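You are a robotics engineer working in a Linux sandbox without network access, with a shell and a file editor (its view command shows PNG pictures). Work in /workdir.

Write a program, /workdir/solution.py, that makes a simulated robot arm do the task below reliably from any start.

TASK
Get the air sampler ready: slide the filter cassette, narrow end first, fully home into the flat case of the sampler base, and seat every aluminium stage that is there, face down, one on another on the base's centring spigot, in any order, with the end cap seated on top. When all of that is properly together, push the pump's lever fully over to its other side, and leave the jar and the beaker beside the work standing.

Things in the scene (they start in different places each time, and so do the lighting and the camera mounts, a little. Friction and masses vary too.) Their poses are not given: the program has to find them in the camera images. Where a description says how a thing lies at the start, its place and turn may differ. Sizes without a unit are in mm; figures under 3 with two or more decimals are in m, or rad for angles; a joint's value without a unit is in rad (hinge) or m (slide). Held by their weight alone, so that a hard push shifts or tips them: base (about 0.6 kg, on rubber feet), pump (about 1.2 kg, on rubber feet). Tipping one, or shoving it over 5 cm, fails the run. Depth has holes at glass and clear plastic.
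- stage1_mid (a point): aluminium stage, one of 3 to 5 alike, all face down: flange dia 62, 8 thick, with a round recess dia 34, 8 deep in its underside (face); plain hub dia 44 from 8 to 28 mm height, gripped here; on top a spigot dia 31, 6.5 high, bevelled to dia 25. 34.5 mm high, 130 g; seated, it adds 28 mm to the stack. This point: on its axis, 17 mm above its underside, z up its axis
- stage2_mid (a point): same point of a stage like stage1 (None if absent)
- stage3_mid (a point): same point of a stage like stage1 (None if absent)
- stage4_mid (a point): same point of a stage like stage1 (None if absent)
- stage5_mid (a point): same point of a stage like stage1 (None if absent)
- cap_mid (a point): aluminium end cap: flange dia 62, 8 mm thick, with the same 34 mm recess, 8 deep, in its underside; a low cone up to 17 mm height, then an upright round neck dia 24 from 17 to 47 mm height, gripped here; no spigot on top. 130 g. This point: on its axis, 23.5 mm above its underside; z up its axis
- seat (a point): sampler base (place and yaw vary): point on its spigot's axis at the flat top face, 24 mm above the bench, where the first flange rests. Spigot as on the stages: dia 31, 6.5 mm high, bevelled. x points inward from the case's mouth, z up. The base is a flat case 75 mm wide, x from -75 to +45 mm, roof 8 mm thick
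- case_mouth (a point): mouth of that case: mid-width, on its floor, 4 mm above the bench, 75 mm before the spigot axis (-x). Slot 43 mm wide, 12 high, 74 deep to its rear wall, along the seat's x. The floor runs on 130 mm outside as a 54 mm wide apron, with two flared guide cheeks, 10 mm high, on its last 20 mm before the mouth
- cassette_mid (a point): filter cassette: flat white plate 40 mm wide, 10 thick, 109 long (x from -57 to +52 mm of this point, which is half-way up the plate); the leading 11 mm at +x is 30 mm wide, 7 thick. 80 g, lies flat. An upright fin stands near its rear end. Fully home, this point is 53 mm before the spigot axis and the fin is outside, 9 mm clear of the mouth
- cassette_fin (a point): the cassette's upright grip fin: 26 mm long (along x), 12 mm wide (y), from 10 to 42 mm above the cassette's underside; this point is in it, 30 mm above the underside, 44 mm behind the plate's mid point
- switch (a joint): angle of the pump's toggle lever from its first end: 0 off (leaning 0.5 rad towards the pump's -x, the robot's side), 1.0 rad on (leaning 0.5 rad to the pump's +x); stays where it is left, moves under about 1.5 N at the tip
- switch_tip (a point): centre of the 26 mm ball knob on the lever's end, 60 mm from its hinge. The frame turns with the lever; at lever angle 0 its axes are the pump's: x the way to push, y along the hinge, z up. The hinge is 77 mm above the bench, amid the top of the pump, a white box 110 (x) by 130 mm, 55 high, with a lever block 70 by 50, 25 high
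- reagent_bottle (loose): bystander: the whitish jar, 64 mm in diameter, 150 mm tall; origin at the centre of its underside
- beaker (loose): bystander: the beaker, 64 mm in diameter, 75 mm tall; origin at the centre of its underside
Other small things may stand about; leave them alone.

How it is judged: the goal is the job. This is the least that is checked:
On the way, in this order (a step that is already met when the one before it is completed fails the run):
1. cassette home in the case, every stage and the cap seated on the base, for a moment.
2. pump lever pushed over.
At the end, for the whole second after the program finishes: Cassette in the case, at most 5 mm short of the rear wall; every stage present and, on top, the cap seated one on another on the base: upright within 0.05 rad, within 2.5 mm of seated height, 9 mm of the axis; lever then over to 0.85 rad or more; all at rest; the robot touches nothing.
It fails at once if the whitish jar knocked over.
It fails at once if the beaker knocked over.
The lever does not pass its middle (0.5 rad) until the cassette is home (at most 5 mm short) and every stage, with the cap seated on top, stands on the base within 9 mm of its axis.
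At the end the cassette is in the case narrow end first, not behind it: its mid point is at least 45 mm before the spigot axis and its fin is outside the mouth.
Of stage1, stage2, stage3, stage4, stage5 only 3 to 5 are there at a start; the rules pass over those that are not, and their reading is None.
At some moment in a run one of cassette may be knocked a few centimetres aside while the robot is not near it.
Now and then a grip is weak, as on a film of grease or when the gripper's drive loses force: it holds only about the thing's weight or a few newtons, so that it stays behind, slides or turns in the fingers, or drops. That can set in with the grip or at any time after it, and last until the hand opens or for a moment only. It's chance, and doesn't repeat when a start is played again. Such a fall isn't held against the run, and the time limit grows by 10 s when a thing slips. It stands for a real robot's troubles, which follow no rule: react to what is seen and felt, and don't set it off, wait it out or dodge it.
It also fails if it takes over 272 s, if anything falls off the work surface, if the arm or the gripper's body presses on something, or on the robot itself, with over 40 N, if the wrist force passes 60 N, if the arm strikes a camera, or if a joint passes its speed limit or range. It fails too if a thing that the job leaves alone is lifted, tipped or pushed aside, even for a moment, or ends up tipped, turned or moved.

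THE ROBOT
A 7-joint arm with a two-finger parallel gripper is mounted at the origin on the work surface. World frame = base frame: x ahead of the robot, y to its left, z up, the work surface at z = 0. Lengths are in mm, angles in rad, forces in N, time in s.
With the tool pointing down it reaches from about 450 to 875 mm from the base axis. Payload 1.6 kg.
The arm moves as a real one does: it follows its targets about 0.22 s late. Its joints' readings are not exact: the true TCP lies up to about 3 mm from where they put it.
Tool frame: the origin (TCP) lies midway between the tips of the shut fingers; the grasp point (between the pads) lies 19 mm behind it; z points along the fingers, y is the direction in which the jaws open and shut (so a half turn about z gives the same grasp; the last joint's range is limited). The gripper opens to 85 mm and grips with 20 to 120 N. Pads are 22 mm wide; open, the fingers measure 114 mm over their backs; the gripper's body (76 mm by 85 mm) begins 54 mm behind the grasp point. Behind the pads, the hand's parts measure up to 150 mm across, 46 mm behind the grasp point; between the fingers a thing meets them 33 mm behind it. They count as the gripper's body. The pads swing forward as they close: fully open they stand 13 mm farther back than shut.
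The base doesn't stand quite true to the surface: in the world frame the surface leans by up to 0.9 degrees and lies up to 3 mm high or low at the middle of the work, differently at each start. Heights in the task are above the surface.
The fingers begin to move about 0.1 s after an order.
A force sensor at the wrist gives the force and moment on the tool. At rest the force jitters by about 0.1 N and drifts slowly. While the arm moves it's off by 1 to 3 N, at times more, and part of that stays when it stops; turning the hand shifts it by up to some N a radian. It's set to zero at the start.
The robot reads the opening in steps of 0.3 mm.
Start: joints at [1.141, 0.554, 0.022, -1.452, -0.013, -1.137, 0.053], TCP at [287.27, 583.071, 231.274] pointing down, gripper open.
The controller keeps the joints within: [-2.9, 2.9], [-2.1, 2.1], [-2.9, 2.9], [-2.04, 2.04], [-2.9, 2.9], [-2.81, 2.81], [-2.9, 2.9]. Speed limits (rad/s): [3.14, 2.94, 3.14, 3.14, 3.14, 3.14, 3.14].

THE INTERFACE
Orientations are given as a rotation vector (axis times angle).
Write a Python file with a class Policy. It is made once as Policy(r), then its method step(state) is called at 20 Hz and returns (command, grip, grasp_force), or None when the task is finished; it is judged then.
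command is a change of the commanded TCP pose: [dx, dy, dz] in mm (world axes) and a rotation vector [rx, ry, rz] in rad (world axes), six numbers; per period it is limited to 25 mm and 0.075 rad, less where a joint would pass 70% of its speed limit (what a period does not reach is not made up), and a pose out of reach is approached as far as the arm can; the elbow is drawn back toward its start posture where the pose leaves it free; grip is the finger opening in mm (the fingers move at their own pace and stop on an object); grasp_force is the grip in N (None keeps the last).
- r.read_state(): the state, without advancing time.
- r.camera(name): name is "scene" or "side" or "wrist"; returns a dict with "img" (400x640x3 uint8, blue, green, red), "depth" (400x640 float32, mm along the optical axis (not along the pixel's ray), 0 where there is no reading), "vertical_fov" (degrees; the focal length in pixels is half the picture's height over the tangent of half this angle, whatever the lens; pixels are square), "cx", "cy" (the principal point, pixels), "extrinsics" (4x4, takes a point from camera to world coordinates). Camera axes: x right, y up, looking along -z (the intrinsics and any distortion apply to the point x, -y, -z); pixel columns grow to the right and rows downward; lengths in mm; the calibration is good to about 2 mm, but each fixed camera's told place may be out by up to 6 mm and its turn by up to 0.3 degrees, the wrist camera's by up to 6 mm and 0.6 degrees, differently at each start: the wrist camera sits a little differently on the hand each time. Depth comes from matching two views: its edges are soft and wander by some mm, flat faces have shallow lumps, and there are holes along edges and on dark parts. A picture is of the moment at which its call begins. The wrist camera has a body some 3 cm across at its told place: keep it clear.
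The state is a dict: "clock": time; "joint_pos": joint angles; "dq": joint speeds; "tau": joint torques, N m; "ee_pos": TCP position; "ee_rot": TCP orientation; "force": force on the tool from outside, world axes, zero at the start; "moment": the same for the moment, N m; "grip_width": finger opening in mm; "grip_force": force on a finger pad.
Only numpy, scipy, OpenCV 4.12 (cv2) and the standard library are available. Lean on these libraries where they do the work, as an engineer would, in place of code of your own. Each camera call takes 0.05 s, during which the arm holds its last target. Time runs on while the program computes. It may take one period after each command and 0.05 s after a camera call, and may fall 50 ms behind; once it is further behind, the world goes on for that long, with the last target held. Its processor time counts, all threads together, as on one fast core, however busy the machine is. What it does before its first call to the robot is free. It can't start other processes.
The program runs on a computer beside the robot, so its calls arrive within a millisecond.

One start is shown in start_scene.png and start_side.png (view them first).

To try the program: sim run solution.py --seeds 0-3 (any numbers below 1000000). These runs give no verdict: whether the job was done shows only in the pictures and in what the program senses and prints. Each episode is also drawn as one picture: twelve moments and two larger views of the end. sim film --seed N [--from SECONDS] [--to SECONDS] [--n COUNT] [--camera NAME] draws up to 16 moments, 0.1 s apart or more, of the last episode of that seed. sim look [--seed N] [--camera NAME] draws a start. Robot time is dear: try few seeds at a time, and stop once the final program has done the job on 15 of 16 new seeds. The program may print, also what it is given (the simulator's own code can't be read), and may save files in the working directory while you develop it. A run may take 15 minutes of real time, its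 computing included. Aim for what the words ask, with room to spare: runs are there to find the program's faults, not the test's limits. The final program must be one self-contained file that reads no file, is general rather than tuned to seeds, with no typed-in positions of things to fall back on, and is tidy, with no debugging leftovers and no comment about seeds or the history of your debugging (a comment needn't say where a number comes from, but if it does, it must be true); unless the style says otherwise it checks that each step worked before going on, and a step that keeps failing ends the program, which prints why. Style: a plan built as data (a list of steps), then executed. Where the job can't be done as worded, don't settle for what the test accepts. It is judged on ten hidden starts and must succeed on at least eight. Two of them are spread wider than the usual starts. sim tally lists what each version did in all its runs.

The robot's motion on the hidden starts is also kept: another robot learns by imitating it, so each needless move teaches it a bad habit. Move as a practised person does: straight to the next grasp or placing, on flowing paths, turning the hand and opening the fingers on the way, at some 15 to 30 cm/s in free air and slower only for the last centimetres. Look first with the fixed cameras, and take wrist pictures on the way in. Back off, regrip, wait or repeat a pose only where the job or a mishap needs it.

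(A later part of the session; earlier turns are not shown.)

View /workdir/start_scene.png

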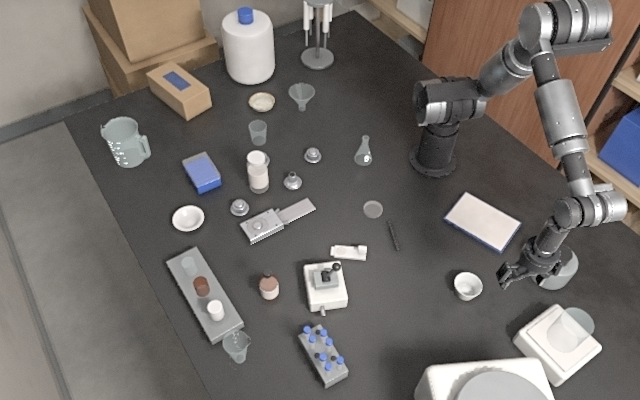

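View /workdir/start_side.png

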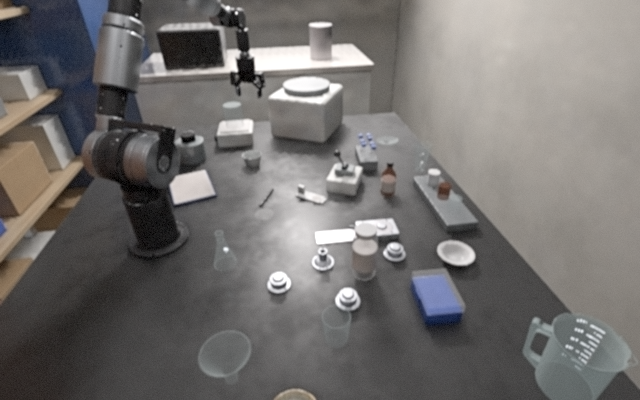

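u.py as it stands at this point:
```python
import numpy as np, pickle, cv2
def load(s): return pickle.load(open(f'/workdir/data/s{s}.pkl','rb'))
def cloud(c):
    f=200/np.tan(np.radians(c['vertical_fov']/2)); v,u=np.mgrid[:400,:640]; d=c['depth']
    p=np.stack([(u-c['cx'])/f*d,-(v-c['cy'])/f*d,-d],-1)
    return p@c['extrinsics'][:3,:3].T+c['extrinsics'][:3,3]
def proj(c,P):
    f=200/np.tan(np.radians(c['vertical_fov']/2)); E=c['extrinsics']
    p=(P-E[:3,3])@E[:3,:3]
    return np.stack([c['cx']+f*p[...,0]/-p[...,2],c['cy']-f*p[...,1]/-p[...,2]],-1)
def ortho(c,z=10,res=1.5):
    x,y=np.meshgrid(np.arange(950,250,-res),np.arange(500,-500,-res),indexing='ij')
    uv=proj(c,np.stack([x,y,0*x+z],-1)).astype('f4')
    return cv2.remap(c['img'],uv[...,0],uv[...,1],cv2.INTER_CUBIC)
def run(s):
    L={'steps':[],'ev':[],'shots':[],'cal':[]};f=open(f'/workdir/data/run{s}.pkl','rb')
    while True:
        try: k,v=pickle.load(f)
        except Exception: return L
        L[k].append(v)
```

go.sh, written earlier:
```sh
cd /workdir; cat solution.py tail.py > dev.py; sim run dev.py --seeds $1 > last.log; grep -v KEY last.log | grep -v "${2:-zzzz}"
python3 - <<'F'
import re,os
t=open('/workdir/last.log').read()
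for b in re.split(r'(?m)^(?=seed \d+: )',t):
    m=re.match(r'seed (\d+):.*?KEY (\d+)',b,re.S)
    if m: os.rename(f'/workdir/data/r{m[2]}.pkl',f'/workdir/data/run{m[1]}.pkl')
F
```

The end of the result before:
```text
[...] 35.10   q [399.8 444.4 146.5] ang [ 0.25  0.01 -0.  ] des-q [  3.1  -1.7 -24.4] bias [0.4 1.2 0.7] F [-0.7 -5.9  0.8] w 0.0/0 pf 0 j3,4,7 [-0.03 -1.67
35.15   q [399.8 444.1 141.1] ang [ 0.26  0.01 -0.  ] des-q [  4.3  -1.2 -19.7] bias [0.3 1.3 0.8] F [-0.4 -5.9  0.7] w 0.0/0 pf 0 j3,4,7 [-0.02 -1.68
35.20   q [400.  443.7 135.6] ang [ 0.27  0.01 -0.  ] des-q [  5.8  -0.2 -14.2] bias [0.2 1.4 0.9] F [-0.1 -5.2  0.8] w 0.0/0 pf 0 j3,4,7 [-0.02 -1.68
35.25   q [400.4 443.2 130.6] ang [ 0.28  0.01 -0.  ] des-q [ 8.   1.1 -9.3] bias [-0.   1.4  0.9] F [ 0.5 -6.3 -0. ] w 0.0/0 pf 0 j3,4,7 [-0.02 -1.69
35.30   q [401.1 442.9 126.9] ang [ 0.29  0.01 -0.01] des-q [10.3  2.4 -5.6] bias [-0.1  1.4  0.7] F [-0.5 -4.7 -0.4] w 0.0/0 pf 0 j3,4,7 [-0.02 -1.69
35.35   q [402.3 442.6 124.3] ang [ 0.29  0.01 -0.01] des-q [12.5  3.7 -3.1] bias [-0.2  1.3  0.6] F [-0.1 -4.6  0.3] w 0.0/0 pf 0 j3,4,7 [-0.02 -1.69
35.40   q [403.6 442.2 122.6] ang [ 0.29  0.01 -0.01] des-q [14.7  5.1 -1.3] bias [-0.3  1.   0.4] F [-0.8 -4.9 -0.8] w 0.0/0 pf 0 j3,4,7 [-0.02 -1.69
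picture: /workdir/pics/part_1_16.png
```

```bash
cd /workdir; cat > dips.py <<'E'
import u,sys,numpy as np
n=0
for s in sys.argv[1:]:
    S=u.run(s)['steps'];t0=None;on=False
    for i,x in enumerate(S):
        if x['held'] and not S[i-1]['held']: t0=x['clock'];w=x['grip_width'];n+=1;on=False
        if x['held'] and not on and (x['grip_force']<35 or abs(x['grip_width']-w)>.65):
            on=True;print(s,'t %.2f +%.2f'%(x['clock'],x['clock']-t0),'z %d'%x['q'][2],'pf',[int(y['grip_force']) for y in S[i-1:i+9]],'w',[round(y['grip_width'],1) for y in S[i-1:i+9]])
print(n)
E
python3 dips.py $(seq 0 23)
```

```bash
cd /workdir; sed -n '/^# -.* moving/,$p' solution.py
```

```text
0 t 17.64 +0.20 z 14 pf [52, 18, 9, 8, 7, 5, 3, 0, 0, 0] w [42.3, 43.3, 43.5, 43.5, 43.5, 43.5, 43.3, 28.3, 20.5, 12.4]
0 t 27.89 +0.95 z 108 pf [35, 32, 31, 31, 31, 31, 31, 31, 31, 31] w [42.8, 42.8, 42.8, 42.8, 42.8, 42.8, 42.8, 42.8, 42.8, 42.8]
0 t 33.64 +0.20 z 14 pf [50, 13, 10, 9, 8, 5, 1, 0, 0, 0] w [42.3, 43.5, 43.5, 43.5, 43.5, 43.5, 42.8, 26.8, 19.0, 10.9]
1 t 27.12 +0.20 z 11 pf [52, 18, 11, 10, 9, 6, 3, 0, 0, 0] w [42.0, 43.3, 43.5, 43.5, 43.5, 43.5, 43.0, 27.6, 19.5, 11.4]
6 t 25.38 +0.20 z 8 pf [51, 29, 25, 24, 24, 24, 24, 24, 24, 24] w [42.3, 42.8, 43.0, 43.0, 43.0, 43.0, 43.0, 43.0, 43.0, 43.0]
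12 t 3.72 +0.25 z 17 pf [59, 25, 5, 4, 4, 0, 0, 0, 0, 0] w [10.9, 11.6, 11.9, 11.9, 11.9, 17.7, 25.3, 32.6, 33.9, 33.9]
15 t 25.17 +0.20 z 12 pf [53, 18, 5, 4, 4, 3, 0, 0, 0, 0] w [42.0, 43.3, 43.8, 43.8, 43.8, 43.8, 49.6, 56.9, 58.9, 58.9]
16 t 20.59 +2.05 z 84 pf [50, 18, 8, 53, 52, 52, 52, 52, 52, 52] w [42.3, 43.3, 43.5, 41.5, 41.5, 41.5, 41.5, 41.5, 41.5, 41.5]
18 t 4.88 +0.20 z 17 pf [61, 11, 4, 3, 3, 0, 0, 0, 0, 0] w [10.9, 11.9, 11.9, 11.9, 11.9, 17.7, 25.3, 32.6, 33.9, 33.9]
18 t 18.18 +2.65 z 37 pf [50, 26, 10, 9, 9, 9, 9, 8, 0, 0] w [42.3, 43.0, 43.5, 43.5, 43.5, 43.5, 43.5, 43.5, 49.3, 56.7]
18 t 30.04 +0.20 z 13 pf [53, 18, 6, 6, 5, 4, 0, 0, 0, 0] w [42.0, 43.3, 43.5, 43.5, 43.5, 43.5, 49.6, 56.7, 58.9, 58.9]
20 t 37.58 +0.40 z 27 pf [48, 17, 10, 51, 51, 51, 51, 51, 51, 51] w [22.5, 23.3, 23.5, 22.0, 22.0, 22.0, 22.0, 22.0, 22.0, 22.0]
22 t 27.36 +2.25 z 110 pf [50, 22, 18, 18, 18, 18, 18, 18, 18, 18] w [42.3, 43.0, 43.3, 43.3, 43.3, 43.3, 43.3, 43.3, 43.3, 43.3]
154
```

```text
# ---------------------------------------------------------------- moving

PERIOD, RAMP = 0.05, 0.35
SPEED, CLIMB, TURN = 240.0, 160.0, 1.25


def duration(distance, speed):
    cruise = abs(distance) / speed
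    return max(cruise + RAMP if cruise > RAMP else 2 * np.sqrt(cruise * RAMP), 0.1)


class Stroke(namedtuple("Stroke", "start span delta")):
    """A smooth change of q. Strokes that overlap in time add up to a flowing path."""

    @property
    def end(self):
        return self.start + self.span

    def at(self, t):
        ramp = min(RAMP, self.span / 2)

        def covered(x):
            return np.where(x < ramp, (x - ramp / np.pi * np.sin(np.pi * x / ramp)) / 2, x - ramp / 2) * (x > 0)

        t = np.clip(np.asarray(t, float) - self.start, 0, self.span)
        return ((covered(t) - covered(t - self.span + ramp)) / (self.span - ramp))[..., None] * self.delta


class Arm:
    """Turns strokes into commands, and makes up for what the arm falls short of them."""
    DELAY, LAG = 0.135, 0.103     # its response: a dead time and a first-order lag

    def __init__(self, state, levelling):
        self.levelling = levelling
        self.q, self.forces, self.pad_forces = np.zeros(6), deque(maxlen=7), deque(maxlen=2)
        self.read(state)
        self.anchor, self.sent, self.strokes = self.q.copy(), self.q.copy(), []
        self.recent, self.last_step = deque(maxlen=20), np.zeros(6)
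        self.bias = np.zeros(6)
        self.astray = 0.0     # how far the arm is from where the commands so far should have it
        self.tare = None      # the force just before touching, while the hand is in contact
        self.yielding = np.zeros((3, 3))
        self.time, self.behind, self.last_clock = 0.0, 0.0, None
        self.opening, self.grip_force = 85.0, 40.0
        self.next_opening = None     # an opening to take, and the height above which to take it

    def read(self, state):
        self.clock, self.width = state["clock"], state["grip_width"]
        self.pad_forces.append(state["grip_force"])
        self.tool = self.levelling @ pose(state["ee_pos"], rotvec=state["ee_rot"])
        self.q = hand_q(self.tool, self.q[3])
        self.force = self.levelling[:3, :3] @ state["force"]
        self.forces.append(self.force)

    def path(self, t, extra=()):
        return self.anchor + sum((s.at(t) for s in [*self.strokes, *extra]), np.zeros(np.shape(t) + (6,)))

    @property
    def goal(self):
        return self.path(np.inf)

    @property
    def time_left(self):
        return max([s.end - self.time for s in self.strokes] + [0.0])

    def move(self, goal, span, delay=0.0):
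        self.strokes.append(Stroke(self.time + delay, span, goal - self.goal))

    def stop(self, here=False):
        """Drops the running strokes; `here` also takes back what the arm still lags behind them."""
        self.anchor, self.strokes = self.q.copy() if here else self.path(self.time), []

    def touch(self, yielding):
        """From now on contact is expected; the hand gives way to forces along the directions `yielding`."""
        self.tare, self.yielding = np.median(self.forces, axis=0), np.transpose(yielding) @ yielding

    def free(self):
        self.tare = None

    def command(self):
        elapsed = PERIOD if self.last_clock is None else self.clock - self.last_clock
        self.last_clock = self.clock
        self.recent.append((self.clock - PERIOD, self.last_step))
        advance = min(elapsed + self.behind, 1.15 * PERIOD)
        self.behind = min(elapsed + self.behind - advance, 1.5 * PERIOD)
        self.time += advance
        self.anchor = self.anchor + sum(s.delta for s in self.strokes if s.end <= self.time)
        self.strokes = [s for s in self.strokes if s.end > self.time]
        if self.next_opening and self.q[2] > self.next_opening[1]:
            self.opening, self.next_opening = self.next_opening[0], None
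        push = np.zeros(3) if self.tare is None else self.force - self.tare
        if np.linalg.norm(push) < 2.5:
            on_the_way = sum(step * np.exp(-max(self.clock - t - self.DELAY, 0) / self.LAG) for t, step in self.recent)
            error = self.q - (self.sent - on_the_way) - self.bias
            self.astray = np.linalg.norm(error[:3])
            slow = np.linalg.norm(on_the_way[:3]) < 20
            self.bias += (0.22 if slow else np.interp(self.astray, (2, 5), (0.06, 0.3))) * error
        else:
            push = self.yielding @ push
            self.bias[:3] -= 0.015 * (push - np.clip(push, -1.5, 1.5))
        step = self.path(self.time) - self.bias - self.sent
        step /= max(1, np.linalg.norm(step[:3]) / 22, np.linalg.norm(step[3:]) / 0.072)
        before, after = (inv(self.levelling) @ hand_pose(q) for q in (self.sent, self.sent + step))
        self.sent = self.sent + step
        self.last_step = step
        return np.r_[after[:3, 3] - before[:3, 3], rotvec_of(after @ inv(before))], self.opening, self.grip_force


# ---------------------------------------------------------------- the job

Step = namedtuple("Step", "name action part")
TRIES = 5


class Policy:
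    """Actions are generators that yield once per control period."""

    def __init__(self, robot):
        self.robot = robot
        self.arm = None
        self.held, self.in_hand = None, None     # the part being carried, and its pose in the tool frame
        self.stack = []
        self.leave_z = 0.0     # the height the hand has to reach before it may move sideways
        self.run = self.execute()

    def step(self, state):
        if self.arm:
            self.arm.read(state)
        try:
            next(self.run)
        except StopIteration:
            return None
        return self.arm.command()

    def plan(self):
        stages = sorted((p for p in self.loose if p.shape is STAGE), key=lambda p: apart(p.pose, self.base.pose))
        return [Step("slide the cassette home", self.load_cassette, self.cassette),
                *(Step(f"seat stage {k + 1} of {len(stages)}", self.seat, p) for k, p in enumerate(stages)),
                Step("seat the cap", self.seat, next(p for p in self.loose if p.shape is CAP)),
                Step("push the lever over", self.push_lever, self.pump)]

    def execute(self):
        try:
            self.survey()
        except Mishap as trouble:
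            print(f"Stopping: {trouble}.")
            return
        for step in self.plan():
            for attempt in range(TRIES):
                try:
                    if attempt:
                        yield from self.recover(step.part)
                    yield from step.action(step.part)
                    print(f"{self.arm.clock:.1f} s: {step.name}: done")
                    break
                except Mishap as trouble:
                    print(f"{self.arm.clock:.1f} s: {step.name}: {trouble}")
            else:
                print(f"Stopping: could not {step.name} in {TRIES} tries.")
                self.arm.stop()
                return
        yield from self.settle()

    # ---- looking

    def fixed_views(self, levelling):
        shots = [self.robot.camera(name) for name in ("scene", "side")]
        return [View({**s, "depth": cv2.medianBlur(s["depth"], 3)}, levelling @ s["extrinsics"], 2.0) for s in shots]

    def survey(self):
        """Calibrates the wrist camera, finds the bench and the work, and maps the rest."""
        state, shot = self.robot.read_state(), self.robot.camera("wrist")
        tool = pose(state["ee_pos"], rotvec=state["ee_rot"])
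        self.told_mount = inv(tool) @ shot["extrinsics"]
        self.mount = true_mount(shot, self.told_mount, state["grip_width"])
        self.wrist_shot = shot
        views = self.fixed_views(np.eye(4))
        lean = np.mean([rotvec_of(view.bench()) for view in views], axis=0)
        spot = View(shot, tool @ self.mount, 0.6).bench()[:3, 3]
        levelling = pose((*spot[:2], 0)) @ inv(pose(spot, rotvec=lean))
        self.arm = Arm(state, levelling)
        for view in views:
            view.camera = levelling @ view.camera
            view.level()

        things = recognise(views, (BASE, PUMP, JAR, CASSETTE, STAGE, CAP))
        for shape, least in ((BASE, 1), (PUMP, 1), (CASSETTE, 1), (CAP, 1), (STAGE, 3)):
            if sum(part.shape is shape for part, _ in things) < least:
                raise Mishap(f"a {shape.name} is not to be seen")
        shift = np.median([(b - a)[:2, 3] for _, (a, b) in things if a is not None and b is not None], axis=0) / 2
        for view, sign in zip(views, (1, -1)):
            view.camera, view.heights = pose((*(sign * shift), 0)) @ view.camera, None
        for part, (a, b) in things:
            part.pose[:2, 3] += shift * (int(b is None) - int(a is None))
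            part.pose[2, 3] = 0

        parts = [part for part, _ in things]
        self.base, self.pump, self.cassette = (next(p for p in parts if p.shape is s) for s in (BASE, PUMP, CASSETTE))
        knob = np.concatenate([view.around(self.pump.pose, (-60, -30, 110), (60, 30, 155), 500)[0] for view in views])
        if np.sign(apply(inv(self.pump.pose), knob)[:, 0]).sum() > 0:
            self.pump.pose = self.pump.pose @ pose(yaw=np.pi)
        self.loose = [p for p in parts if p.shape in (STAGE, CAP)]
        self.jars = [p for p in parts if p.shape is JAR]
        self.clutter = Clutter(views, [p for p in parts if p is not self.pump])
        self.base_as_surveyed, self.base_evidence = self.base.pose, 0.0

    def look(self):
        """A wrist picture, with the fingers left out; also the tool pose at that moment."""
        shot = self.robot.camera("wrist")
        tool = self.arm.levelling @ shot["extrinsics"] @ inv(self.told_mount)
        inner = self.arm.width / 2 - 1
        return View(shot, tool @ self.mount, 0.6).without(
            tool, ((-13, inner, -60), (13, inner + 18, 2)), ((-13, -inner - 18, -60), (13, -inner, 2)),
            ((-30, -80, -200), (30, 80, -36))), tool

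    def in_sight(self, point, within):
        """Whether the wrist camera has a near view of the point, past the fingers."""
        u, v = View(self.wrist_shot, self.arm.tool @ self.mount, 0.6).project(point)
        return 70 < u < 570 and 50 < v < 245 and np.linalg.norm(point - self.arm.tool[:3, 3]) < within

    def best_view_of_base(self):
        """The time on the present path at which the held cassette and the fingers hide least of the base."""
        arm = self.arm
        outline = apply(self.base.pose, [(x, side * (37 if x > MOUTH else 27), 4)
                                         for x in range(-205, 46, 10) for side in (-1, 1)])
        times = arm.time + np.arange(0, arm.time_left + PERIOD, PERIOD)
        scores = []
        for q, weight in zip(arm.path(times), np.linspace(1, 1.3, len(times))):
            u, v = View(self.wrist_shot, hand_pose(q) @ self.mount, 0.6).project(np.r_[outline, [q[:3]]]).T
            scores.append(weight * np.sum((abs(u - u[-1]) > 70) & (0 < u) & (u < 640) & (0 < v) & (v < 250)))
        return times[np.argmax(scores)] + arm.DELAY + arm.LAG

    def fit_part(self, view, shape, T, slack, aloft=False):
        """Fits a stage, the cap or the cassette, which may be partly in the case."""
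        aloft = aloft or T[2, 3] > self.base.pose[2, 3] + 12
        if shape is CASSETTE and self.on_apron(T):
            view = view.without(self.base.pose, ((-77, -45, -9), (50, 45, 40)),
                                ((-99, 22, -9), (-75, 45, 20)), ((-99, -45, -9), (-75, -22, 20)))
            return view.fit(shape, T, slack, free_tilt=not self.in_slot(T), aloft=True)
        return view.fit(shape, T if aloft else view.laid_flat(T), slack, free_tilt=aloft, aloft=aloft)

    def nearest_free(self, part, poses):
        """Of the poses where something like the part was seen, the nearest that is not another part."""
        others = [p for p in self.loose + self.stack + [self.base] if p is not part]
        poses = [T for T in poses if all(apart(T, p.pose) > 45 for p in others)]
        return min(poses, key=lambda T: apart(T, part.pose), default=None)

    def locate(self, part, view, slack):
        """Updates the pose of a part that is about to be gripped. False if the picture does not show it."""
        fit = self.fit_part(view, part.shape, part.pose, slack)
        if fit.quality < GOOD_FIT or fit.area < (300 if self.in_slot(part.pose) else 1200):
            fits = [self.fit_part(view, part.shape, f.pose, 8, aloft=f.quality < 0.9) for f in view.find(part.shape, 0.3)]
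            T = self.nearest_free(part, [f.pose for f in fits if f.quality > GOOD_FIT + 0.05 and f.area > 1200])
        else:
            T = fit.pose
        if T is not None:
            part.pose = T
        return T is not None

    def locate_base(self, view, cassette):
        """Refines the base's pose by what the picture shows of it. Fuller and later pictures count more."""
        showing = MOUTH - self.along(cassette) if self.in_slot(cassette) else CASSETTE.high[0]
        view = view.behind(cassette, CASSETTE.low, (showing, 20, 10)).behind(cassette, (-13, -6, 10), (13, 6, 42))
        fit = view.fit(BASE, view.laid_flat(self.base.pose), 6 if self.base_evidence else 14, count=10000)
        if fit.quality > 0.7 and fit.area > 800:
            self.base_evidence = self.base_evidence / 3 + fit.area ** 2
            self.base.pose = blend(self.base.pose, fit.pose, fit.area ** 2 / self.base_evidence)

    def check_grip(self, view, tool, play=15):
        """Measures how the held part sits in the fingers; it may have slid by up to `play`."""
        shape = self.held.shape
        for slack in (4, 20):
            fit = self.fit_part(view, shape, tool @ self.in_hand, slack, aloft=True)
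            if fit.quality > GOOD_FIT and fit.area > 400:
                self.in_hand = inv(tool) @ fit.pose
                moved = inv(self.as_gripped) @ self.in_hand
                if tilt_of(moved) < 0.12 and np.linalg.norm(moved[:3, 3]) < play:
                    return
        raise Mishap(f"the {shape.name} has slipped in the fingers")

    def along(self, cassette):
        """The fin's x in the base's frame."""
        return (inv(self.base.pose) @ cassette)[0, 3]

    def on_apron(self, cassette):
        T = inv(self.base.pose) @ cassette
        return -200 < T[0, 3] < FIN_HOME + 8 and abs(T[1, 3]) < 20 and T[2, 3] < 12 and abs(yaw_of(T)) < 0.4

    def in_slot(self, cassette):
        """Whether the cassette's nose is past the mouth."""
        return self.on_apron(cassette) and self.along(cassette) > MOUTH - 95

    def is_seated(self, T):
        off = inv(self.seat_pose()) @ T
        return tilt_of(off) < 0.04 and abs(off[2, 3]) < 2 and np.hypot(*off[:2, 3]) < 5

    def seat_pose(self):
        """Where the underside of the next part belongs."""
        if not self.stack:
            return self.base.pose @ pose((0, 0, SEAT_HEIGHT))
        top = apply(inv(self.base.pose), self.stack[-1].pose[:3, 3])
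        top[:2] -= np.clip(top[:2] / 2, -0.6, 0.6)     # the play on the spigot is used to keep to the base's axis
< truncated lines 303-439 >
...es on until the camera has the point in view, and says whether there is then time to make use of it."""
        while self.arm.time_left > 0.3 and not self.in_sight(point, within):
            yield from self.tick()
        return self.arm.time_left > 0.3

    def on_course(self):
        """Lets the arm make up for ground that it has lost near the edge of its reach."""
        for _ in range(40):
            if self.arm.astray < 2.5:
                return
            yield from self.tick()
        raise Mishap("the arm does not reach that far")

    def settle(self):
        """Waits until the arm has caught up with its strokes."""
        yield from self.until_left(0)
        for _ in range(20):
            if np.linalg.norm((self.arm.q - self.arm.goal)[:3]) > 2:
                yield from self.tick()

    def feel_along(self, direction, limit, within=0.5):
        """Follows the strokes to their end. Stops early, and says so, if pushed back harder than `limit`."""
        arm = self.arm
        tare, patience = np.median(arm.forces, axis=0) if arm.tare is None else arm.tare, 12
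        while patience and (arm.time_left or (arm.goal - arm.q)[:3] @ direction > within):
            yield from self.tick()
            if (tare - arm.force) @ direction > limit:
                arm.stop(here=True)
                return True
            patience -= not arm.time_left
        return False

    def approach(self, part, choose):
        """Brings the open hand over the part, aiming by wrist pictures on the way. Returns the grasp.

        `choose` gives the hand's yaw and pitch; it is asked again if the part turns out to have moved.
        """
        arm = self.arm
        hover = (part.shape.high[2] - GRIPS[part.shape].height + 15) * RISE

        def off_by():
            goal = self.grasp_q(part.shape, part.pose, yaw, pitch)
            change = goal + hover - arm.goal
            return goal, np.linalg.norm(change[:2]) + 50 * abs(change[3])

        for _ in range(4):
            yaw, pitch = choose()
            self.travel(self.grasp_q(part.shape, part.pose, yaw, pitch) + hover, GRIPS[part.shape].opening)
            seen = False
            if (yield from self.until_in_sight(apply(part.pose, (part.shape.low + part.shape.high) / 2), 220)):
                seen = self.locate(part, self.look()[0], 14)
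                goal, error = off_by()
                if error > 25:
                    continue
                arm.move(goal + hover, max(arm.time_left - 0.1, 0.3))
            yield from self.until_left(0.2 if seen else 0.1)
            if not self.locate(part, self.look()[0], 5 if seen else 14):
                yield from self.settle()
                if not self.locate(part, self.look()[0], 14):
                    raise Mishap(f"the {part.shape.name} is not where it was")
            goal, error = off_by()
            if error < 25:
                arm.move(goal + hover, max(duration(error, 100), 0.25))
                if error > 9:
                    yield from self.until_left(0.15)
                yield from self.on_course()
                return goal
        raise Mishap(f"the {part.shape.name} does not stay in one place")

    def pick(self, part, choose):
        arm, grip = self.arm, GRIPS[part.shape]
        goal = yield from self.approach(part, choose)
        arm.move(goal, duration(arm.goal[2] - goal[2], 100))
        self.leave_z = goal[2] + part.shape.high[2]
        if (yield from self.feel_along(-UP, 8, within=4)):
            raise Mishap(f"the fingers have landed on something at the {part.shape.name}")
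        arm.opening, arm.next_opening, arm.grip_force = 0, None, grip.force
        for _ in range(24):
            width = arm.width
            yield
            if width < grip.opening - 4 and abs(arm.width - width) < 0.7:
                break
        if abs(arm.width - grip.width) > 3:
            raise Mishap(f"the fingers have not closed properly on the {part.shape.name}")
        arm.forces.clear()     # closing presses the part on to the bench: that is no collision
        if part.shape.is_round:
            part.pose = with_yaw(part.pose, goal[3])
        self.held, self.held_width, self.picked_at, self.leave_z = part, arm.width, goal, goal[2] + 13
        self.in_hand = self.as_gripped = inv(arm.tool) @ part.pose

    def carry(self, goal):
        """Sets off with the part just gripped, and checks that it comes along."""
        self.travel(goal)
        while self.lifted_by() < 9 and self.arm.time_left > 0.3:
            yield from self.tick()
        self.check_grip(*self.look(), play=6)

    def carrying_q(self, T, yaw):
        """The hand pose that brings the held part to T."""
        return hand_q(T @ inv(self.in_hand), yaw)

    def release(self):
        """Opens the hand and starts to lift it off the part. Returns a picture of the part as it was left."""
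        arm, part = self.arm, self.held
        grip = GRIPS[part.shape]
        part.pose, self.held = arm.tool @ self.in_hand, None
        arm.opening = grip.opening
        for _ in range(20):
            yield
            if arm.width > grip.width + 5:
                break
        arm.free()
        self.leave_z = part.pose[2, 3] + part.shape.high[2] + 10
        rise = self.leave_z + 9 - arm.goal[2]
        arm.move(arm.goal + rise * RISE, duration(rise, CLIMB))
        yield
        yield
        return self.look()[0]

    # ---- the steps

    def load_cassette(self, part):
        arm, hover = self.arm, 30

        def at(x, lift=0.8):
            return self.carrying_q(self.base.pose @ pose((x, 0, FLOOR_HEIGHT + lift)), yaw_of(self.base.pose))

        def measure():
            view, tool = self.look()
            self.check_grip(view, tool)
            self.locate_base(view, tool @ self.in_hand)

        yield from self.pick(part, lambda: self.choose_fin_grasp(part.pose))
        if not self.in_slot(part.pose):
            yield from self.carry(at(FIN_ENTRY, hover))
            moment = self.best_view_of_base()
            while arm.time < moment:
                yield from self.tick()
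            measure()
            if arm.time_left > 0.5:
                arm.move(at(FIN_ENTRY, hover), arm.time_left)
                yield from self.until_left(0.15)
                measure()
            if not self.base_evidence:
                arm.move(at(FIN_ENTRY, hover + 40) + np.r_[45 * self.base.pose[:3, 1], 0, 0, 0], 0.6)
                yield from self.settle()
                measure()
                if not self.base_evidence:
                    raise Mishap("the apron is not to be seen")
                arm.move(at(FIN_ENTRY, hover), 0.6)
                yield from self.until_left(0.15)
            arm.move(at(FIN_ENTRY, hover), 0.3)
            yield from self.on_course()
            arm.move(at(FIN_ENTRY), 0.7)
            if (yield from self.feel_along(-UP, 8, within=3)) and arm.q[2] > at(FIN_ENTRY, 4)[2]:
                raise Mishap("the cassette has landed on something")
        inward = self.base.pose[:3, 0]
        arm.touch(self.base.pose[:3, 1:3].T)
        way = (at(FIN_HOME) - arm.goal)[:3] @ inward
        arm.move(at(FIN_HOME), duration(way, 65))
        while arm.time_left > 0.6 and (arm.tare - arm.force) @ inward < 6:
            yield from self.tick()
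        if arm.time_left < 0.6:
            measure()
            arm.move(at(FIN_HOME + 0.6), 0.6)
        yield from self.feel_along(inward, 6)
        view = yield from self.release()
        self.locate_base(view, part.pose)
        fit = self.fit_part(view, CASSETTE, part.pose, 6)
        part.pose = fit.pose
        if fit.quality < 0.7 or not self.is_home(part.pose):
            raise Mishap("the cassette is not home")
        self.adopt_wrist_layout()

    def is_home(self, cassette):
        return self.in_slot(cassette) and self.along(cassette) > FIN_HOME - 2.5

    def adopt_wrist_layout(self):
        """Shifts what only the fixed cameras have seen by their error at the base."""
        self.clutter.offset = (self.base.pose - self.base_as_surveyed)[:3, 3] * (1, 1, 0)
        for part in self.loose + self.jars + [self.pump]:
            part.pose = pose(self.clutter.offset) @ part.pose

    def seat(self, part):
        if not self.is_seated(part.pose):
            yield from self.put_on_stack(part)
        self.loose.remove(part)
        self.stack.append(part)

    def put_on_stack(self, part):
        arm, hover = self.arm, 20 * RISE
        grasp = []

        def choose():
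            grasp[:] = self.choose_round_grasp(part)
            return grasp[0], grasp[2]

        def seated():
            return self.carrying_q(with_yaw(self.seat_pose(), grasp[1]), grasp[1])

        yield from self.pick(part, choose)
        yield from self.carry(seated() + hover)
        arm.move(seated() + hover, max(arm.time_left, 0.3))
        yield from self.until_left(0.3)
        self.check_grip(*self.look())
        arm.move(seated() + hover, 0.3)
        yield from self.until_left(0.15)
        yield from self.on_course()
        arm.move(seated() + 4 * RISE, 0.55)
        arm.move(seated(), 0.6, delay=0.35)
        yield from self.until_left(0.2)
        arm.touch(np.eye(3)[:2])
        yield from self.feel_along(-UP, 5)
        view = yield from self.release()
        fit = self.fit_part(view, part.shape, part.pose, 5)
        part.pose = fit.pose
        if fit.quality < GOOD_FIT or not self.is_seated(part.pose):
            raise Mishap(f"the {part.shape.name} is not seated")

    def push_lever(self, pump):
        arm, hover = self.arm, 35 * RISE

        def behind_knob(lean, gap):
            tip = (knob_centre(lean)[0] - KNOB_RADIUS - 11 - gap, 0, 121)
            return hand_q(pump.pose @ pose(tip) @ FINGERS_DOWN, yaw_of(pump.pose))

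        def measure(slack):
            view = self.look()[0]
            fit = view.fit(PUMP, view.laid_flat(pump.pose), slack)
            if fit.quality < 0.6 or fit.area < 3000:
                return None
            pump.pose = fit.pose
            return view.lever_angle(pump.pose)

        self.travel(behind_knob(-LEVER_LEAN, 14) + hover, 0)
        if (yield from self.until_in_sight(apply(pump.pose, (0, 0, 55)), 220)):
            measure(14)
            arm.move(behind_knob(-LEVER_LEAN, 14) + hover, arm.time_left)
        yield from self.until_left(0.2)
        if measure(10) is None:
            yield from self.settle()
            if measure(14) is None:
                raise Mishap("the knob is not to be seen")
        arm.move(behind_knob(-LEVER_LEAN, 10), 0.6)
        yield from self.until_left(0.25)
        arm.move(behind_knob(LEVER_LEAN, -0.5), 1.3)
        yield from self.until_left(0.6)
        arm.touch(np.zeros((1, 3)))
        yield from self.feel_along(pump.pose[:3, 0], 5)
        arm.free()
        arm.move(behind_knob(LEVER_LEAN, 12), 0.4)
        arm.move(arm.goal + hover, 0.55, delay=0.1)
        yield from self.until_left(0)
        angle = measure(5)
        if angle is None or angle < 0.92:
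            raise Mishap("the lever is not fully over")

    # ---- after a mishap

    def set_down(self):
        """Lowers a part that is still in the fingers on to the bench: here if there is room, else where it lay."""
        arm = self.arm
        self.held_width = 0     # whatever width the fingers have now will do
        below = np.r_[arm.goal[:2], self.picked_at[2], arm.goal[3:]]
        over_base = BASE.contains(apply(inv(self.base.pose), (*below[:2], 5)), 45)
        if over_base or self.clearance(below[None], arm.width, self.load_columns())[0] < 10:
            below = self.picked_at
            if np.linalg.norm((below - arm.goal)[:2]) > 5:
                self.leave_z = arm.goal[2] + 20
                self.travel(below + 35 * RISE)
        arm.move(below + min(arm.goal[2] - below[2], 35) * RISE, duration(arm.goal[2] - below[2] - 35, CLIMB))
        yield from self.until_left(0.2)
        arm.move(below + RISE, duration(arm.goal[2] - below[2], 35))
        arm.touch(np.zeros((1, 3)))
        yield from self.feel_along(-UP, 5)

    def let_go(self):
        """Frees the hand of a part that it holds badly or has lost, and notes where that should now lie."""
        arm, part = self.arm, self.held
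        carried = arm.tool @ self.in_hand
        if part is self.cassette and self.on_apron(carried):
            part.pose = carried
        elif self.lifted_by() > 35 or abs(arm.width - self.held_width) < 1 and arm.pad_forces[-1] > 0.5 * arm.grip_force:
            for _ in range(5):
                yield
            if arm.width > 6:
                yield from self.set_down()
                carried = arm.tool @ self.in_hand
            if self.lifted_by() > 35:
                part.pose = pose((*carried[:2, 3], self.base.pose[2, 3]), yaw_of(carried))
        self.held = None
        arm.free()

    def recover(self, part):
        """Frees the hand, draws it back, and finds the part again."""
        arm = self.arm
        arm.stop()
        arm.free()
        if part is self.pump:
            self.leave_z = 160
            return
        if self.held:
            yield from self.let_go()
        arm.opening, arm.next_opening = max(GRIPS[part.shape].opening, arm.opening), None
        for _ in range(12):
            if arm.width < arm.opening - 8:
                yield
        for height in (part.pose[2, 3] + part.shape.high[2] + 15, 130):
            rise = max(height - arm.goal[2], 0)
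            arm.move(arm.goal + rise * RISE, duration(rise, CLIMB))
            yield from self.until_left(0)
            for _ in range(3):
                yield
            view = self.look()[0]
            if part.shape.is_round and apart(part.pose, self.base.pose) < 70 and self.inspect_stack(part, view):
                return
            if self.locate(part, view, 14):
                return
        views = self.fixed_views(arm.levelling)
        for view in views:
            view.level()
        seen = [p.pose for p, _ in recognise(views, (CASSETTE, STAGE, CAP)) if p.shape is part.shape]
        T = self.nearest_free(part, seen)
        if T is None:
            raise Mishap(f"the {part.shape.name} is not to be found lying the right way up")
        part.pose = pose(self.clutter.offset) @ T

    def inspect_stack(self, part, view):
        """Whether the part lies on top of the stack; if it does not, the top is measured anew."""
        fit = self.fit_part(view, part.shape, self.seat_pose() @ pose((0, 0, 3)), 14)
        if fit.quality > GOOD_FIT and fit.area > 1000 and fit.pose[2, 3] > self.seat_pose()[2, 3] - 5:
            part.pose = fit.pose
            return True
        if not self.stack:
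            self.locate_base(view, self.cassette.pose)
        elif (fit := self.fit_part(view, STAGE, self.stack[-1].pose, 10)).quality > GOOD_FIT:
            self.stack[-1].pose = fit.pose
        return False
```

```bash
cd /workdir; wc -l solution.py; sed -n 1,430p solution.py
```

```bash
cd /workdir; sed -n 431,860p solution.py
```

```bash
cd /workdir; sed -n 861,1300p solution.py; cat tail.py; cat go.sh
```

```text
1233 solution.py
"""Gets the air sampler ready: cassette in, stages and cap stacked, pump switched on.

The fixed cameras give the layout and a map of what stands in the way; the wrist camera
refines each pose on the way in and checks each result. The plan is a list of steps.

Lengths are in mm. Poses are 4x4 matrices in the bench frame: the world frame, levelled so
that the work surface is z = 0. A hand pose is also written as six numbers `q`:
x, y, z, yaw, pitch, roll, where zero angles mean fingers down and camera towards +x.
"""
import copy
import itertools
from collections import deque, namedtuple
from dataclasses import dataclass

import cv2
import numpy as np
from scipy.spatial.transform import Rotation

cv2.setNumThreads(1)


class Mishap(Exception):
    """A step did not work out; it may be tried again."""


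# ---------------------------------------------------------------- geometry

FINGERS_DOWN = np.diag([1.0, -1.0, -1.0, 1.0])
UP, RISE = np.array([0, 0, 1.0]), np.array([0, 0, 1.0, 0, 0, 0])


def pose(xyz=(0, 0, 0), yaw=0.0, rotvec=None):
    T = np.eye(4)
    T[:3, :3] = cv2.Rodrigues(np.array((0, 0, yaw) if rotvec is None else rotvec, float))[0]
    T[:3, 3] = xyz
    return T


def apply(T, points):
    return np.asarray(points) @ T[:3, :3].T + T[:3, 3]


def inv(T):
    return np.linalg.inv(T)


def rotvec_of(T):
    return Rotation.from_matrix(T[:3, :3]).as_rotvec()


def yaw_of(T):
    return np.arctan2(T[1, 0], T[0, 0])


def tilt_of(T):
    return np.arccos(np.clip(T[2, 2], -1, 1))


def wrap(angle):
    return (angle + np.pi) % (2 * np.pi) - np.pi


def apart(A, B):
    """Horizontal distance between two poses."""
    return np.hypot(*(A[:2, 3] - B[:2, 3]))


def with_yaw(T, yaw):
    """T turned about its own z axis to the given heading."""
    return T @ pose(yaw=yaw - yaw_of(T))


def blend(A, B, share):
    """The pose a share of the way from A to B."""
    step = inv(A) @ B
    return A @ pose(share * step[:3, 3], rotvec=share * rotvec_of(step))


def corners(low, high):
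    return np.array(list(itertools.product(*zip(low, high))), float)


def hand_rotation(q):
    return Rotation.from_euler("ZYX", q[..., 3:]).as_matrix()


def hand_pose(q):
    T = pose(q[:3])
    T[:3, :3] = hand_rotation(q)
    return T @ FINGERS_DOWN


def hand_q(T, near_yaw):
    yaw, pitch, roll = Rotation.from_matrix((T @ FINGERS_DOWN)[:3, :3]).as_euler("ZYX")
    return np.r_[T[:3, 3], near_yaw + wrap(yaw - near_yaw), pitch, roll]


# ---------------------------------------------------------------- shapes

def box(p, x0, x1, half_width, top):
    """Signed distance to a block that rises from below to the height `top`."""
    q = np.stack([np.maximum(x0 - p[0], p[0] - x1), abs(p[1]) - half_width, p[2] - top])
    return np.linalg.norm(np.maximum(q, 0), axis=0) + np.minimum(q.max(0), 0)


def cylinder(p, radius, top):
    return box((np.hypot(p[0], p[1]), 0 * p[0], p[2]), -99, radius, 99, top)


def cone(p, radius, top, top_radius, slope):
    flank = np.sin(slope) * (np.hypot(p[0], p[1]) - top_radius) + np.cos(slope) * (p[2] - top)
    return np.maximum(cylinder(p, radius, top), flank)


def stage_solids(p):
    return cylinder(p, 30.7, 8), cylinder(p, 21.8, 28), cone(p, 15.4, 34.5, 12.5, 0.8)


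def cap_solids(p):
    return cylinder(p, 30.7, 8), cone(p, 25, 17, 12, 0.3), cylinder(p, 11.8, 47)


def base_solids(p):
    x, y = p[0] + 75, abs(p[1]) - 24.5
    cheeks = box((0.95 * x - 0.31 * y, 0.31 * x + 0.95 * y, p[2]), -20, 0, 2.5, 14)
    return box(p, -75, 45, 37.5, 24), box(p, -205, -70, 27, 4), cone(p, 15.4, 30.5, 12.5, 0.8), cheeks


def cassette_solids(p):
    return box(p, -13, 85, 20, 10), box(p, 0, 96, 15, 7), box(p, -13, 13, 6, 42)


def pump_solids(p):
    return box(p, -55, 55, 65, 55), box(p, -35, 35, 25, 80)


def jar_solids(p):
    return cylinder(p, 31, 125), cylinder(p, 28, 150)


class Shape:
    """A thing standing on the bench, as a table of distances to the visible surface, with normals.

    `level` and `anchor` are the height and the x of the face by which it is first spotted,
    `face` is about a quarter of that face's width.
    """

    def __init__(self, name, solids, low, high, level, face, anchor=0.0, is_round=False, cell=1.0):
        self.name, self.is_round, self.cell = name, is_round, cell
        self.level, self.face, self.anchor = level, face, anchor
        self.low, self.high = np.array(low + (0,), float), np.array(high, float)
        self.origin = self.low - 24
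        grid = np.mgrid[tuple(slice(a, b + 24, cell) for a, b in zip(self.origin, self.high))].astype("f4")
        self.size = np.array(grid.shape[1:])
        solid = np.min(solids(grid), axis=0)
        distance = np.where(solid[..., [int(24 / cell)]] < 0, solid, np.minimum(solid, grid[2]))
        self.table = np.stack([distance, *np.gradient(distance, cell)], -1).reshape(-1, 4).astype("f4")

    def distance(self, points):
        """Signed distance and surface normal at points given in the thing's frame."""
        u = (points - self.origin) / self.cell
        i = np.clip(np.rint(u), 0, self.size - 1).astype(int)
        row = self.table.take((i[..., 0] * self.size[1] + i[..., 1]) * self.size[2] + i[..., 2], axis=0)
        return row[..., 0] + self.cell * np.einsum("...i,...i", row[..., 1:], u - i), row[..., 1:]

    def contains(self, points, margin):
        return ((points > self.low - margin) & (points < self.high + margin)).all(-1)


# Origins are on the underside: on the axis, under the spigot, under the fin, under the hinge.
STAGE = Shape("stage", stage_solids, (-31, -31), (31, 31, 34.5), level=30, face=10, is_round=True)
CAP = Shape("cap", cap_solids, (-31, -31), (31, 31, 47), level=40, face=6, is_round=True)
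BASE = Shape("base", base_solids, (-205, -38), (45, 38, 31), level=24, face=20, anchor=-15)
CASSETTE = Shape("cassette", cassette_solids, (-13, -20), (96, 20, 42), level=36, face=6)
PUMP = Shape("pump", pump_solids, (-55, -65), (55, 65, 80), level=78, face=14, cell=2.0)
JAR = Shape("jar", jar_solids, (-32, -32), (32, 32, 150), level=148, face=12, is_round=True, cell=2.0)

SEAT_HEIGHT, STAGE_PITCH = 24.0, 28.0
FLOOR_HEIGHT, MOUTH, FIN_HOME, FIN_ENTRY = 4.0, -75.0, -97.0, -184.0     # in the base's frame
HINGE_HEIGHT, LEVER_LENGTH, KNOB_RADIUS, LEVER_LEAN = 77.0, 60.0, 13.0, 0.5

# Width between the pads, opening for the approach, TCP height over the underside, force.
Grip = namedtuple("Grip", "width opening height force")
GRIPS = {STAGE: Grip(44, 59, 9.5, 50), CAP: Grip(24, 42, 20.5, 50), CASSETTE: Grip(12, 34, 16, 60)}


@dataclass(eq=False)
class Part:
    shape: Shape
    pose: np.ndarray


def knob_centre(lean):
    """In the pump's frame."""
    return np.array([LEVER_LENGTH * np.sin(lean), 0, HINGE_HEIGHT + LEVER_LENGTH * np.cos(lean)])


# ---------------------------------------------------------------- seeing

Fit = namedtuple("Fit", "pose quality area")     # share of the relief explained; mm^2 of it
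GOOD_FIT = 0.8
SCATTER = np.random.default_rng(0).random((400, 640))


class Grid:
    """Cells covering the bench in front of the robot."""
    cell, x0, y0, nx, ny = 4.0, 100.0, -760.0, 220, 380

    @classmethod
    def index(cls, points):
        i = np.rint((points[..., :2] - (cls.x0, cls.y0)) / cls.cell).astype(int)
        return np.clip(i[..., 1], 0, cls.ny - 1), np.clip(i[..., 0], 0, cls.nx - 1)


class View:
    """One depth picture, and the fitting of shapes to it."""

    def __init__(self, shot, camera, noise):
        self.depth, self.camera, self.noise = shot["depth"], camera, noise
        self.focal = self.depth.shape[0] / 2 / np.tan(np.radians(shot["vertical_fov"]) / 2)
        self.K = np.array([[self.focal, 0, -shot["cx"]], [0, -self.focal, -shot["cy"]], [0, 0, -1]])
        self.heights = None
        self.hidden = []     # boxes (frame, low, high) whose points are left out of fits

    def points(self, rows, cols):
        """Bench coordinates of pixels."""
        rays = np.stack([cols, rows, np.ones_like(rows)], -1) @ (self.camera[:3, :3] @ inv(self.K)).T
        return rays * self.depth[rows, cols, None] + self.camera[:3, 3]

    def sample(self, share, top=0, bottom=None, left=0, right=None):
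        """The points of a share of the pixels in a window, scattered so as not to line up with edges."""
        window = slice(top, bottom), slice(left, right)
        rows, cols = np.nonzero((SCATTER[window] < share) & (self.depth[window] > 0))
        return self.points(rows + top, cols + left)

    def project(self, points):
        q = apply(inv(self.camera), points) @ self.K.T
        return q[..., :2] / np.maximum(q[..., 2:], 1)

    def without(self, frame, *boxes):
        """The same view less the points in some boxes (low, high) of a frame."""
        view = copy.copy(self)
        view.hidden = self.hidden + [(frame, low, high) for low, high in boxes]
        return view

    def behind(self, frame, low, high):
        """The same view less all pixels that a box of a frame covers, and their blurred rim."""
        view = copy.copy(self)
        view.depth = self.depth.copy()
        outline = cv2.convexHull(self.project(apply(frame, corners(low, high))).astype("i4"))
        cv2.fillConvexPoly(view.depth, outline, 0)
        cv2.polylines(view.depth, [outline], True, 0, 7)
        return view

    def bench(self):
        """Pose of the work surface as this picture has it, in the middle of what it shows."""
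        P = self.sample(0.025)
        P = P[(abs(P[:, 2]) < 25) & (P[:, 0] > Grid.x0) & (np.hypot(P[:, 0], P[:, 1]) < 900)]
        if len(P) < 200:
            raise Mishap("the bench is not to be seen")
        middle = P[:, :2].mean(0)
        A = np.c_[P[:, :2] - middle, np.ones(len(P))]
        plane = np.array([0, 0, np.median(P[:, 2])])
        for tolerance in (10, 6, 4, 2.5 * self.noise, 2.5 * self.noise):
            near = abs(A @ plane - P[:, 2]) < tolerance
            plane = np.linalg.lstsq(A[near], P[near, 2], rcond=None)[0]
        return pose((*middle, plane[2]), rotvec=(plane[1], -plane[0], 0))

    def laid_flat(self, T):
        """The pose T, with the tilt that the work surface has in this picture."""
        return with_yaw(pose(T[:3, 3], rotvec=rotvec_of(self.bench())), yaw_of(T))

    def level(self):
        """Shifts the camera so that the work surface it sees is z = 0."""
        found = self.bench()
        self.camera = pose((*found[:2, 3], 0)) @ inv(found) @ self.camera

    def slice(self, z, grow=1):
        """For each grid cell, the height of what is seen along the ray through it at height z."""
        if self.heights is None:
            heights = self.points(*np.indices(self.depth.shape))[..., 2]
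            self.heights = np.where(self.depth > 0, heights, 999).astype("f4")
        cells = np.array([[Grid.cell, 0, Grid.x0], [0, Grid.cell, Grid.y0], [0, 0, z], [0, 0, 1]])
        return cv2.warpPerspective(cv2.dilate(self.heights, np.ones((grow, grow))),
                                   self.K @ (inv(self.camera) @ cells)[:3], (Grid.nx, Grid.ny),
                                   flags=cv2.INTER_NEAREST | cv2.WARP_INVERSE_MAP, borderValue=999)

    def around(self, T, low, high, count):
        """About `count` points within a box of the frame T, and the area each stands for."""
        uv = np.clip(self.project(apply(T, corners(low, high))), 0, self.depth.shape[::-1])
        (u0, v0), (u1, v1) = uv.min(0).astype(int), uv.max(0).astype(int)
        share = min(1, 2 * count / max((u1 - u0) * (v1 - v0), 1))
        P = self.sample(share, v0, v1, u0, u1)
        for k, (frame, a, b) in enumerate([(T, low, high)] + self.hidden):
            local = apply(inv(frame), P)
            P = P[((local > a) & (local < b)).all(1) == (k == 0)]
        return P, (np.linalg.norm(T[:3, 3] - self.camera[:3, 3]) / self.focal) ** 2 / share

    def fit(self, shape, T, slack, free_tilt=False, aloft=False, count=7000, rounds=18):
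        """Pulls the shape on to the points near the pose T, which may be out by `slack`.

        A thing `aloft` does not stand on the bench, so only points above its underside count.
        """
        low, high = shape.low - slack - 6, shape.high + slack + 6
        P, area = self.around(T, (*low[:2], 3 - slack / 2) if aloft else low, high, count)
        if len(P) < 40:
            return Fit(T, 0.0, 0.0)
        free = np.flatnonzero([True, True, True, free_tilt, free_tilt, not shape.is_round])
        damping = np.diag(np.array([1, 1, 1, 900, 900, 900])[free] * 0.3)
        step = np.zeros(6)
        for scale in np.geomspace(max(slack / 2, 3 * self.noise), 1.5 * self.noise, rounds):
            local = apply(inv(T), P)
            d, normal = shape.distance(local)
            weight = 1 / (1 + (d / scale) ** 2) ** 2 * (local[:, 2] > 2 if aloft else 1)
            J = np.c_[normal, np.cross(local, normal)][:, free]
            step *= (0.6, 0.6, 0, 0, 0, 0.6)     # momentum: sideways, only the few points along edges pull
            step[free] += 1.2 * np.linalg.solve((J.T * weight) @ J + damping, (J.T * weight) @ d)
            T = T @ pose(step[:3], rotvec=step[3:])
        local = apply(inv(T), P)
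        local = local[shape.contains(local, 6) & ((local[:, 2] > 2) | (not aloft))]
        relief, left = self.misfit(local[:, 2]).sum(), self.misfit(shape.distance(local)[0]).sum()
        return Fit(T, max(relief - left, 0) / max(relief, 1), (relief - left) * area)

    def misfit(self, d):
        return np.clip(abs(d) / self.noise / 1.5 - 1, 0, 3) / 3

    def headings(self, shape, spot):
        """The two poses about a spotted face that explain the most."""
        reach = max(shape.high[0] - shape.anchor, shape.anchor - shape.low[0], shape.high[1]) + 10
        P, _ = self.around(spot, (-reach, -reach, -15), (reach, reach, shape.high[2] + 10), 900)
        poses = np.array([spot @ pose(yaw=a) @ pose((-shape.anchor, 0, 0)) for a in np.arange(32) * np.pi / 16])
        local = (P - poses[:, None, :3, 3]) @ poses[:, :3, :3]
        gain = (np.minimum(abs(P[:, 2]), 12) - np.minimum(abs(shape.distance(local)[0]), 12))
        best = poses[np.argmax((gain * shape.contains(local, 5)).sum(1))]
        return [best, best @ pose(yaw=np.pi / 2)] if shape is PUMP else [best]

    def find(self, shape, least=GOOD_FIT - 0.05):
        """Fits of the shape wherever a free-standing face of its size and height shows."""
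        seen, blur = self.slice(shape.level), shape.face / Grid.cell
        face = cv2.GaussianBlur((abs(seen - shape.level) < 9).astype("f4"), (0, 0), blur)
        _, _, stats, centres = cv2.connectedComponentsWithStats((face > 0.1 + shape.face / 38).astype("u1"))
        fits = []
        for centre, extent in zip(centres[1:], stats[1:, 2:4].max(1) * Grid.cell):
            spot = pose((*(centre * Grid.cell + (Grid.x0, Grid.y0)), 0))
            if extent < 7 * shape.face + 10 and 330 < np.hypot(*spot[:2, 3]) < 900:
                for T in [spot] if shape.is_round else self.headings(shape, spot):
                    fits.append(self.fit(shape, T, 10, count=700, rounds=12))
        return [fit for fit in fits if fit.quality > least and fit.area > 500]

    def lever_angle(self, pump):
        """The lever's angle from its off end, or None if the knob is not to be seen."""
        P, _ = self.around(pump, (-55, -16, 120), (55, 16, 155), 3000)
        leans = np.arange(-0.65, 0.65, 0.01)
        d = np.linalg.norm(apply(inv(pump), P) - np.array([knob_centre(a) for a in leans])[:, None], axis=2)
        votes = np.exp(-(d - KNOB_RADIUS) ** 2 / 4).sum(1)
        return leans[np.argmax(votes)] + LEVER_LEAN if votes.max() > 25 else None


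def mode(values, guess, span=9.0):
    """The most frequent value near a guess."""
    counts, edges = np.histogram(values, np.arange(guess - span, guess + span, 0.2))
    x = edges[np.argmax(np.convolve(counts, np.ones(4), "same"))]
    for _ in range(3):
        x = values[abs(values - x) < 0.6].mean()
    return x


def true_mount(shot, told_mount, width):
    """The wrist camera's pose on the hand, from where it sees the upper front corners of the open pads."""
    front, top = 11.0, -51.0
    P = View(shot, told_mount, 0.6).points(*np.nonzero((shot["depth"] > 0) & (shot["depth"] < 170)))
    found = []
    for side in (-1, 1):
        pad = P[(abs(P[:, 2] - top - 19) < 9) & (P[:, 1] * side > 30)]
        y = mode(pad[:, 1], side * width / 2)
        x = mode(pad[abs((pad[:, 1] - y) * side - 3.5) < 2.5, 0], front)
        z = mode(P[(abs((P[:, 1] - y) * side - 3.5) < 2.5) & (abs(P[:, 0] - x + 4) < 3), 2], top)
        found.append(np.array([x, y, z]))
    middle, across = (found[0] + found[1]) / 2, (found[1] - found[0]) / width
    return pose((front, 0, top), rotvec=(-across[2], 0, across[0])) @ pose(-middle) @ told_mount


def recognise(views, shapes):
    """Which of the shapes stand where, by all views together: (part, its pose in each view), surest first."""
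    found = []
    for shape in shapes:
        for fit in [fit for view in views for fit in view.find(shape)]:
            if any(p.shape is shape and apart(p.pose, fit.pose) < 20 and quality > 0.9 for quality, p, _ in found):
                continue
            fits = [view.fit(shape, fit.pose, 14, count=700, rounds=12) for view in views]
            weights = np.array([max(f.area, 0) / max(f.quality, 0.3) for f in fits]) + 1
            quality = np.average([f.quality for f in fits], weights=weights)
            poses = [f.pose if f.quality > GOOD_FIT and f.area > 500 else None for f in fits]
            seen = [T for T in poses if T is not None]
            if seen and quality > GOOD_FIT + 0.03:
                found.append((quality, Part(shape, blend(seen[0], seen[-1], 0.5)), poses))
    things = []
    for _, part, poses in sorted(found, key=lambda f: (f[1].shape not in (BASE, PUMP, JAR), -f[0])):
        taken = any(other.shape.contains(apply(inv(other.pose), part.pose[:3, 3] + 5 * UP), 0 if other.shape is BASE else 10)
                    or (other.shape is part.shape and part.shape is not STAGE) for other, _ in things)
        if not taken:
            things.append((part, poses))
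    return things


# ---------------------------------------------------------------- keeping clear

class Clutter:
    """Whatever stands on the bench besides the work: all space that no fixed camera sees through."""
    levels = np.arange(12, 270, 10)

    def __init__(self, views, work):
        cells = np.stack(np.meshgrid(Grid.x0 + Grid.cell * np.arange(Grid.nx),
                                     Grid.y0 + Grid.cell * np.arange(Grid.ny), [5.0]), -1)[:, :, 0]
        ours = np.max([p.shape.contains(apply(inv(p.pose), cells), 14) * (p.shape.high[2] + 25) for p in work], axis=0)
        standing = np.ones(ours.shape, bool)
        self.distance = []
        for z in self.levels:
            standing &= np.all([view.slice(z, grow=2) > z - 3 for view in views], axis=0)
            blocked = cv2.morphologyEx((standing & (z > ours)).astype("u1"), cv2.MORPH_OPEN, np.ones((3, 3)))
            self.distance.append(np.minimum(cv2.distanceTransform(1 - blocked, cv2.DIST_L2, 5) * Grid.cell, 999))
        self.distance = np.array(self.distance)
        self.offset = np.zeros(3)     # where the wrist camera finds things, less where the fixed ones do

    def gap(self, points):
        """Horizontal distance to the nearest thing that comes within 15 mm of the points' height."""
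        level = np.clip((points[..., 2] - 15 - self.levels[0]) // 10, 0, len(self.levels) - 1).astype(int)
        return self.distance[(level, *Grid.index(points - self.offset))]
```

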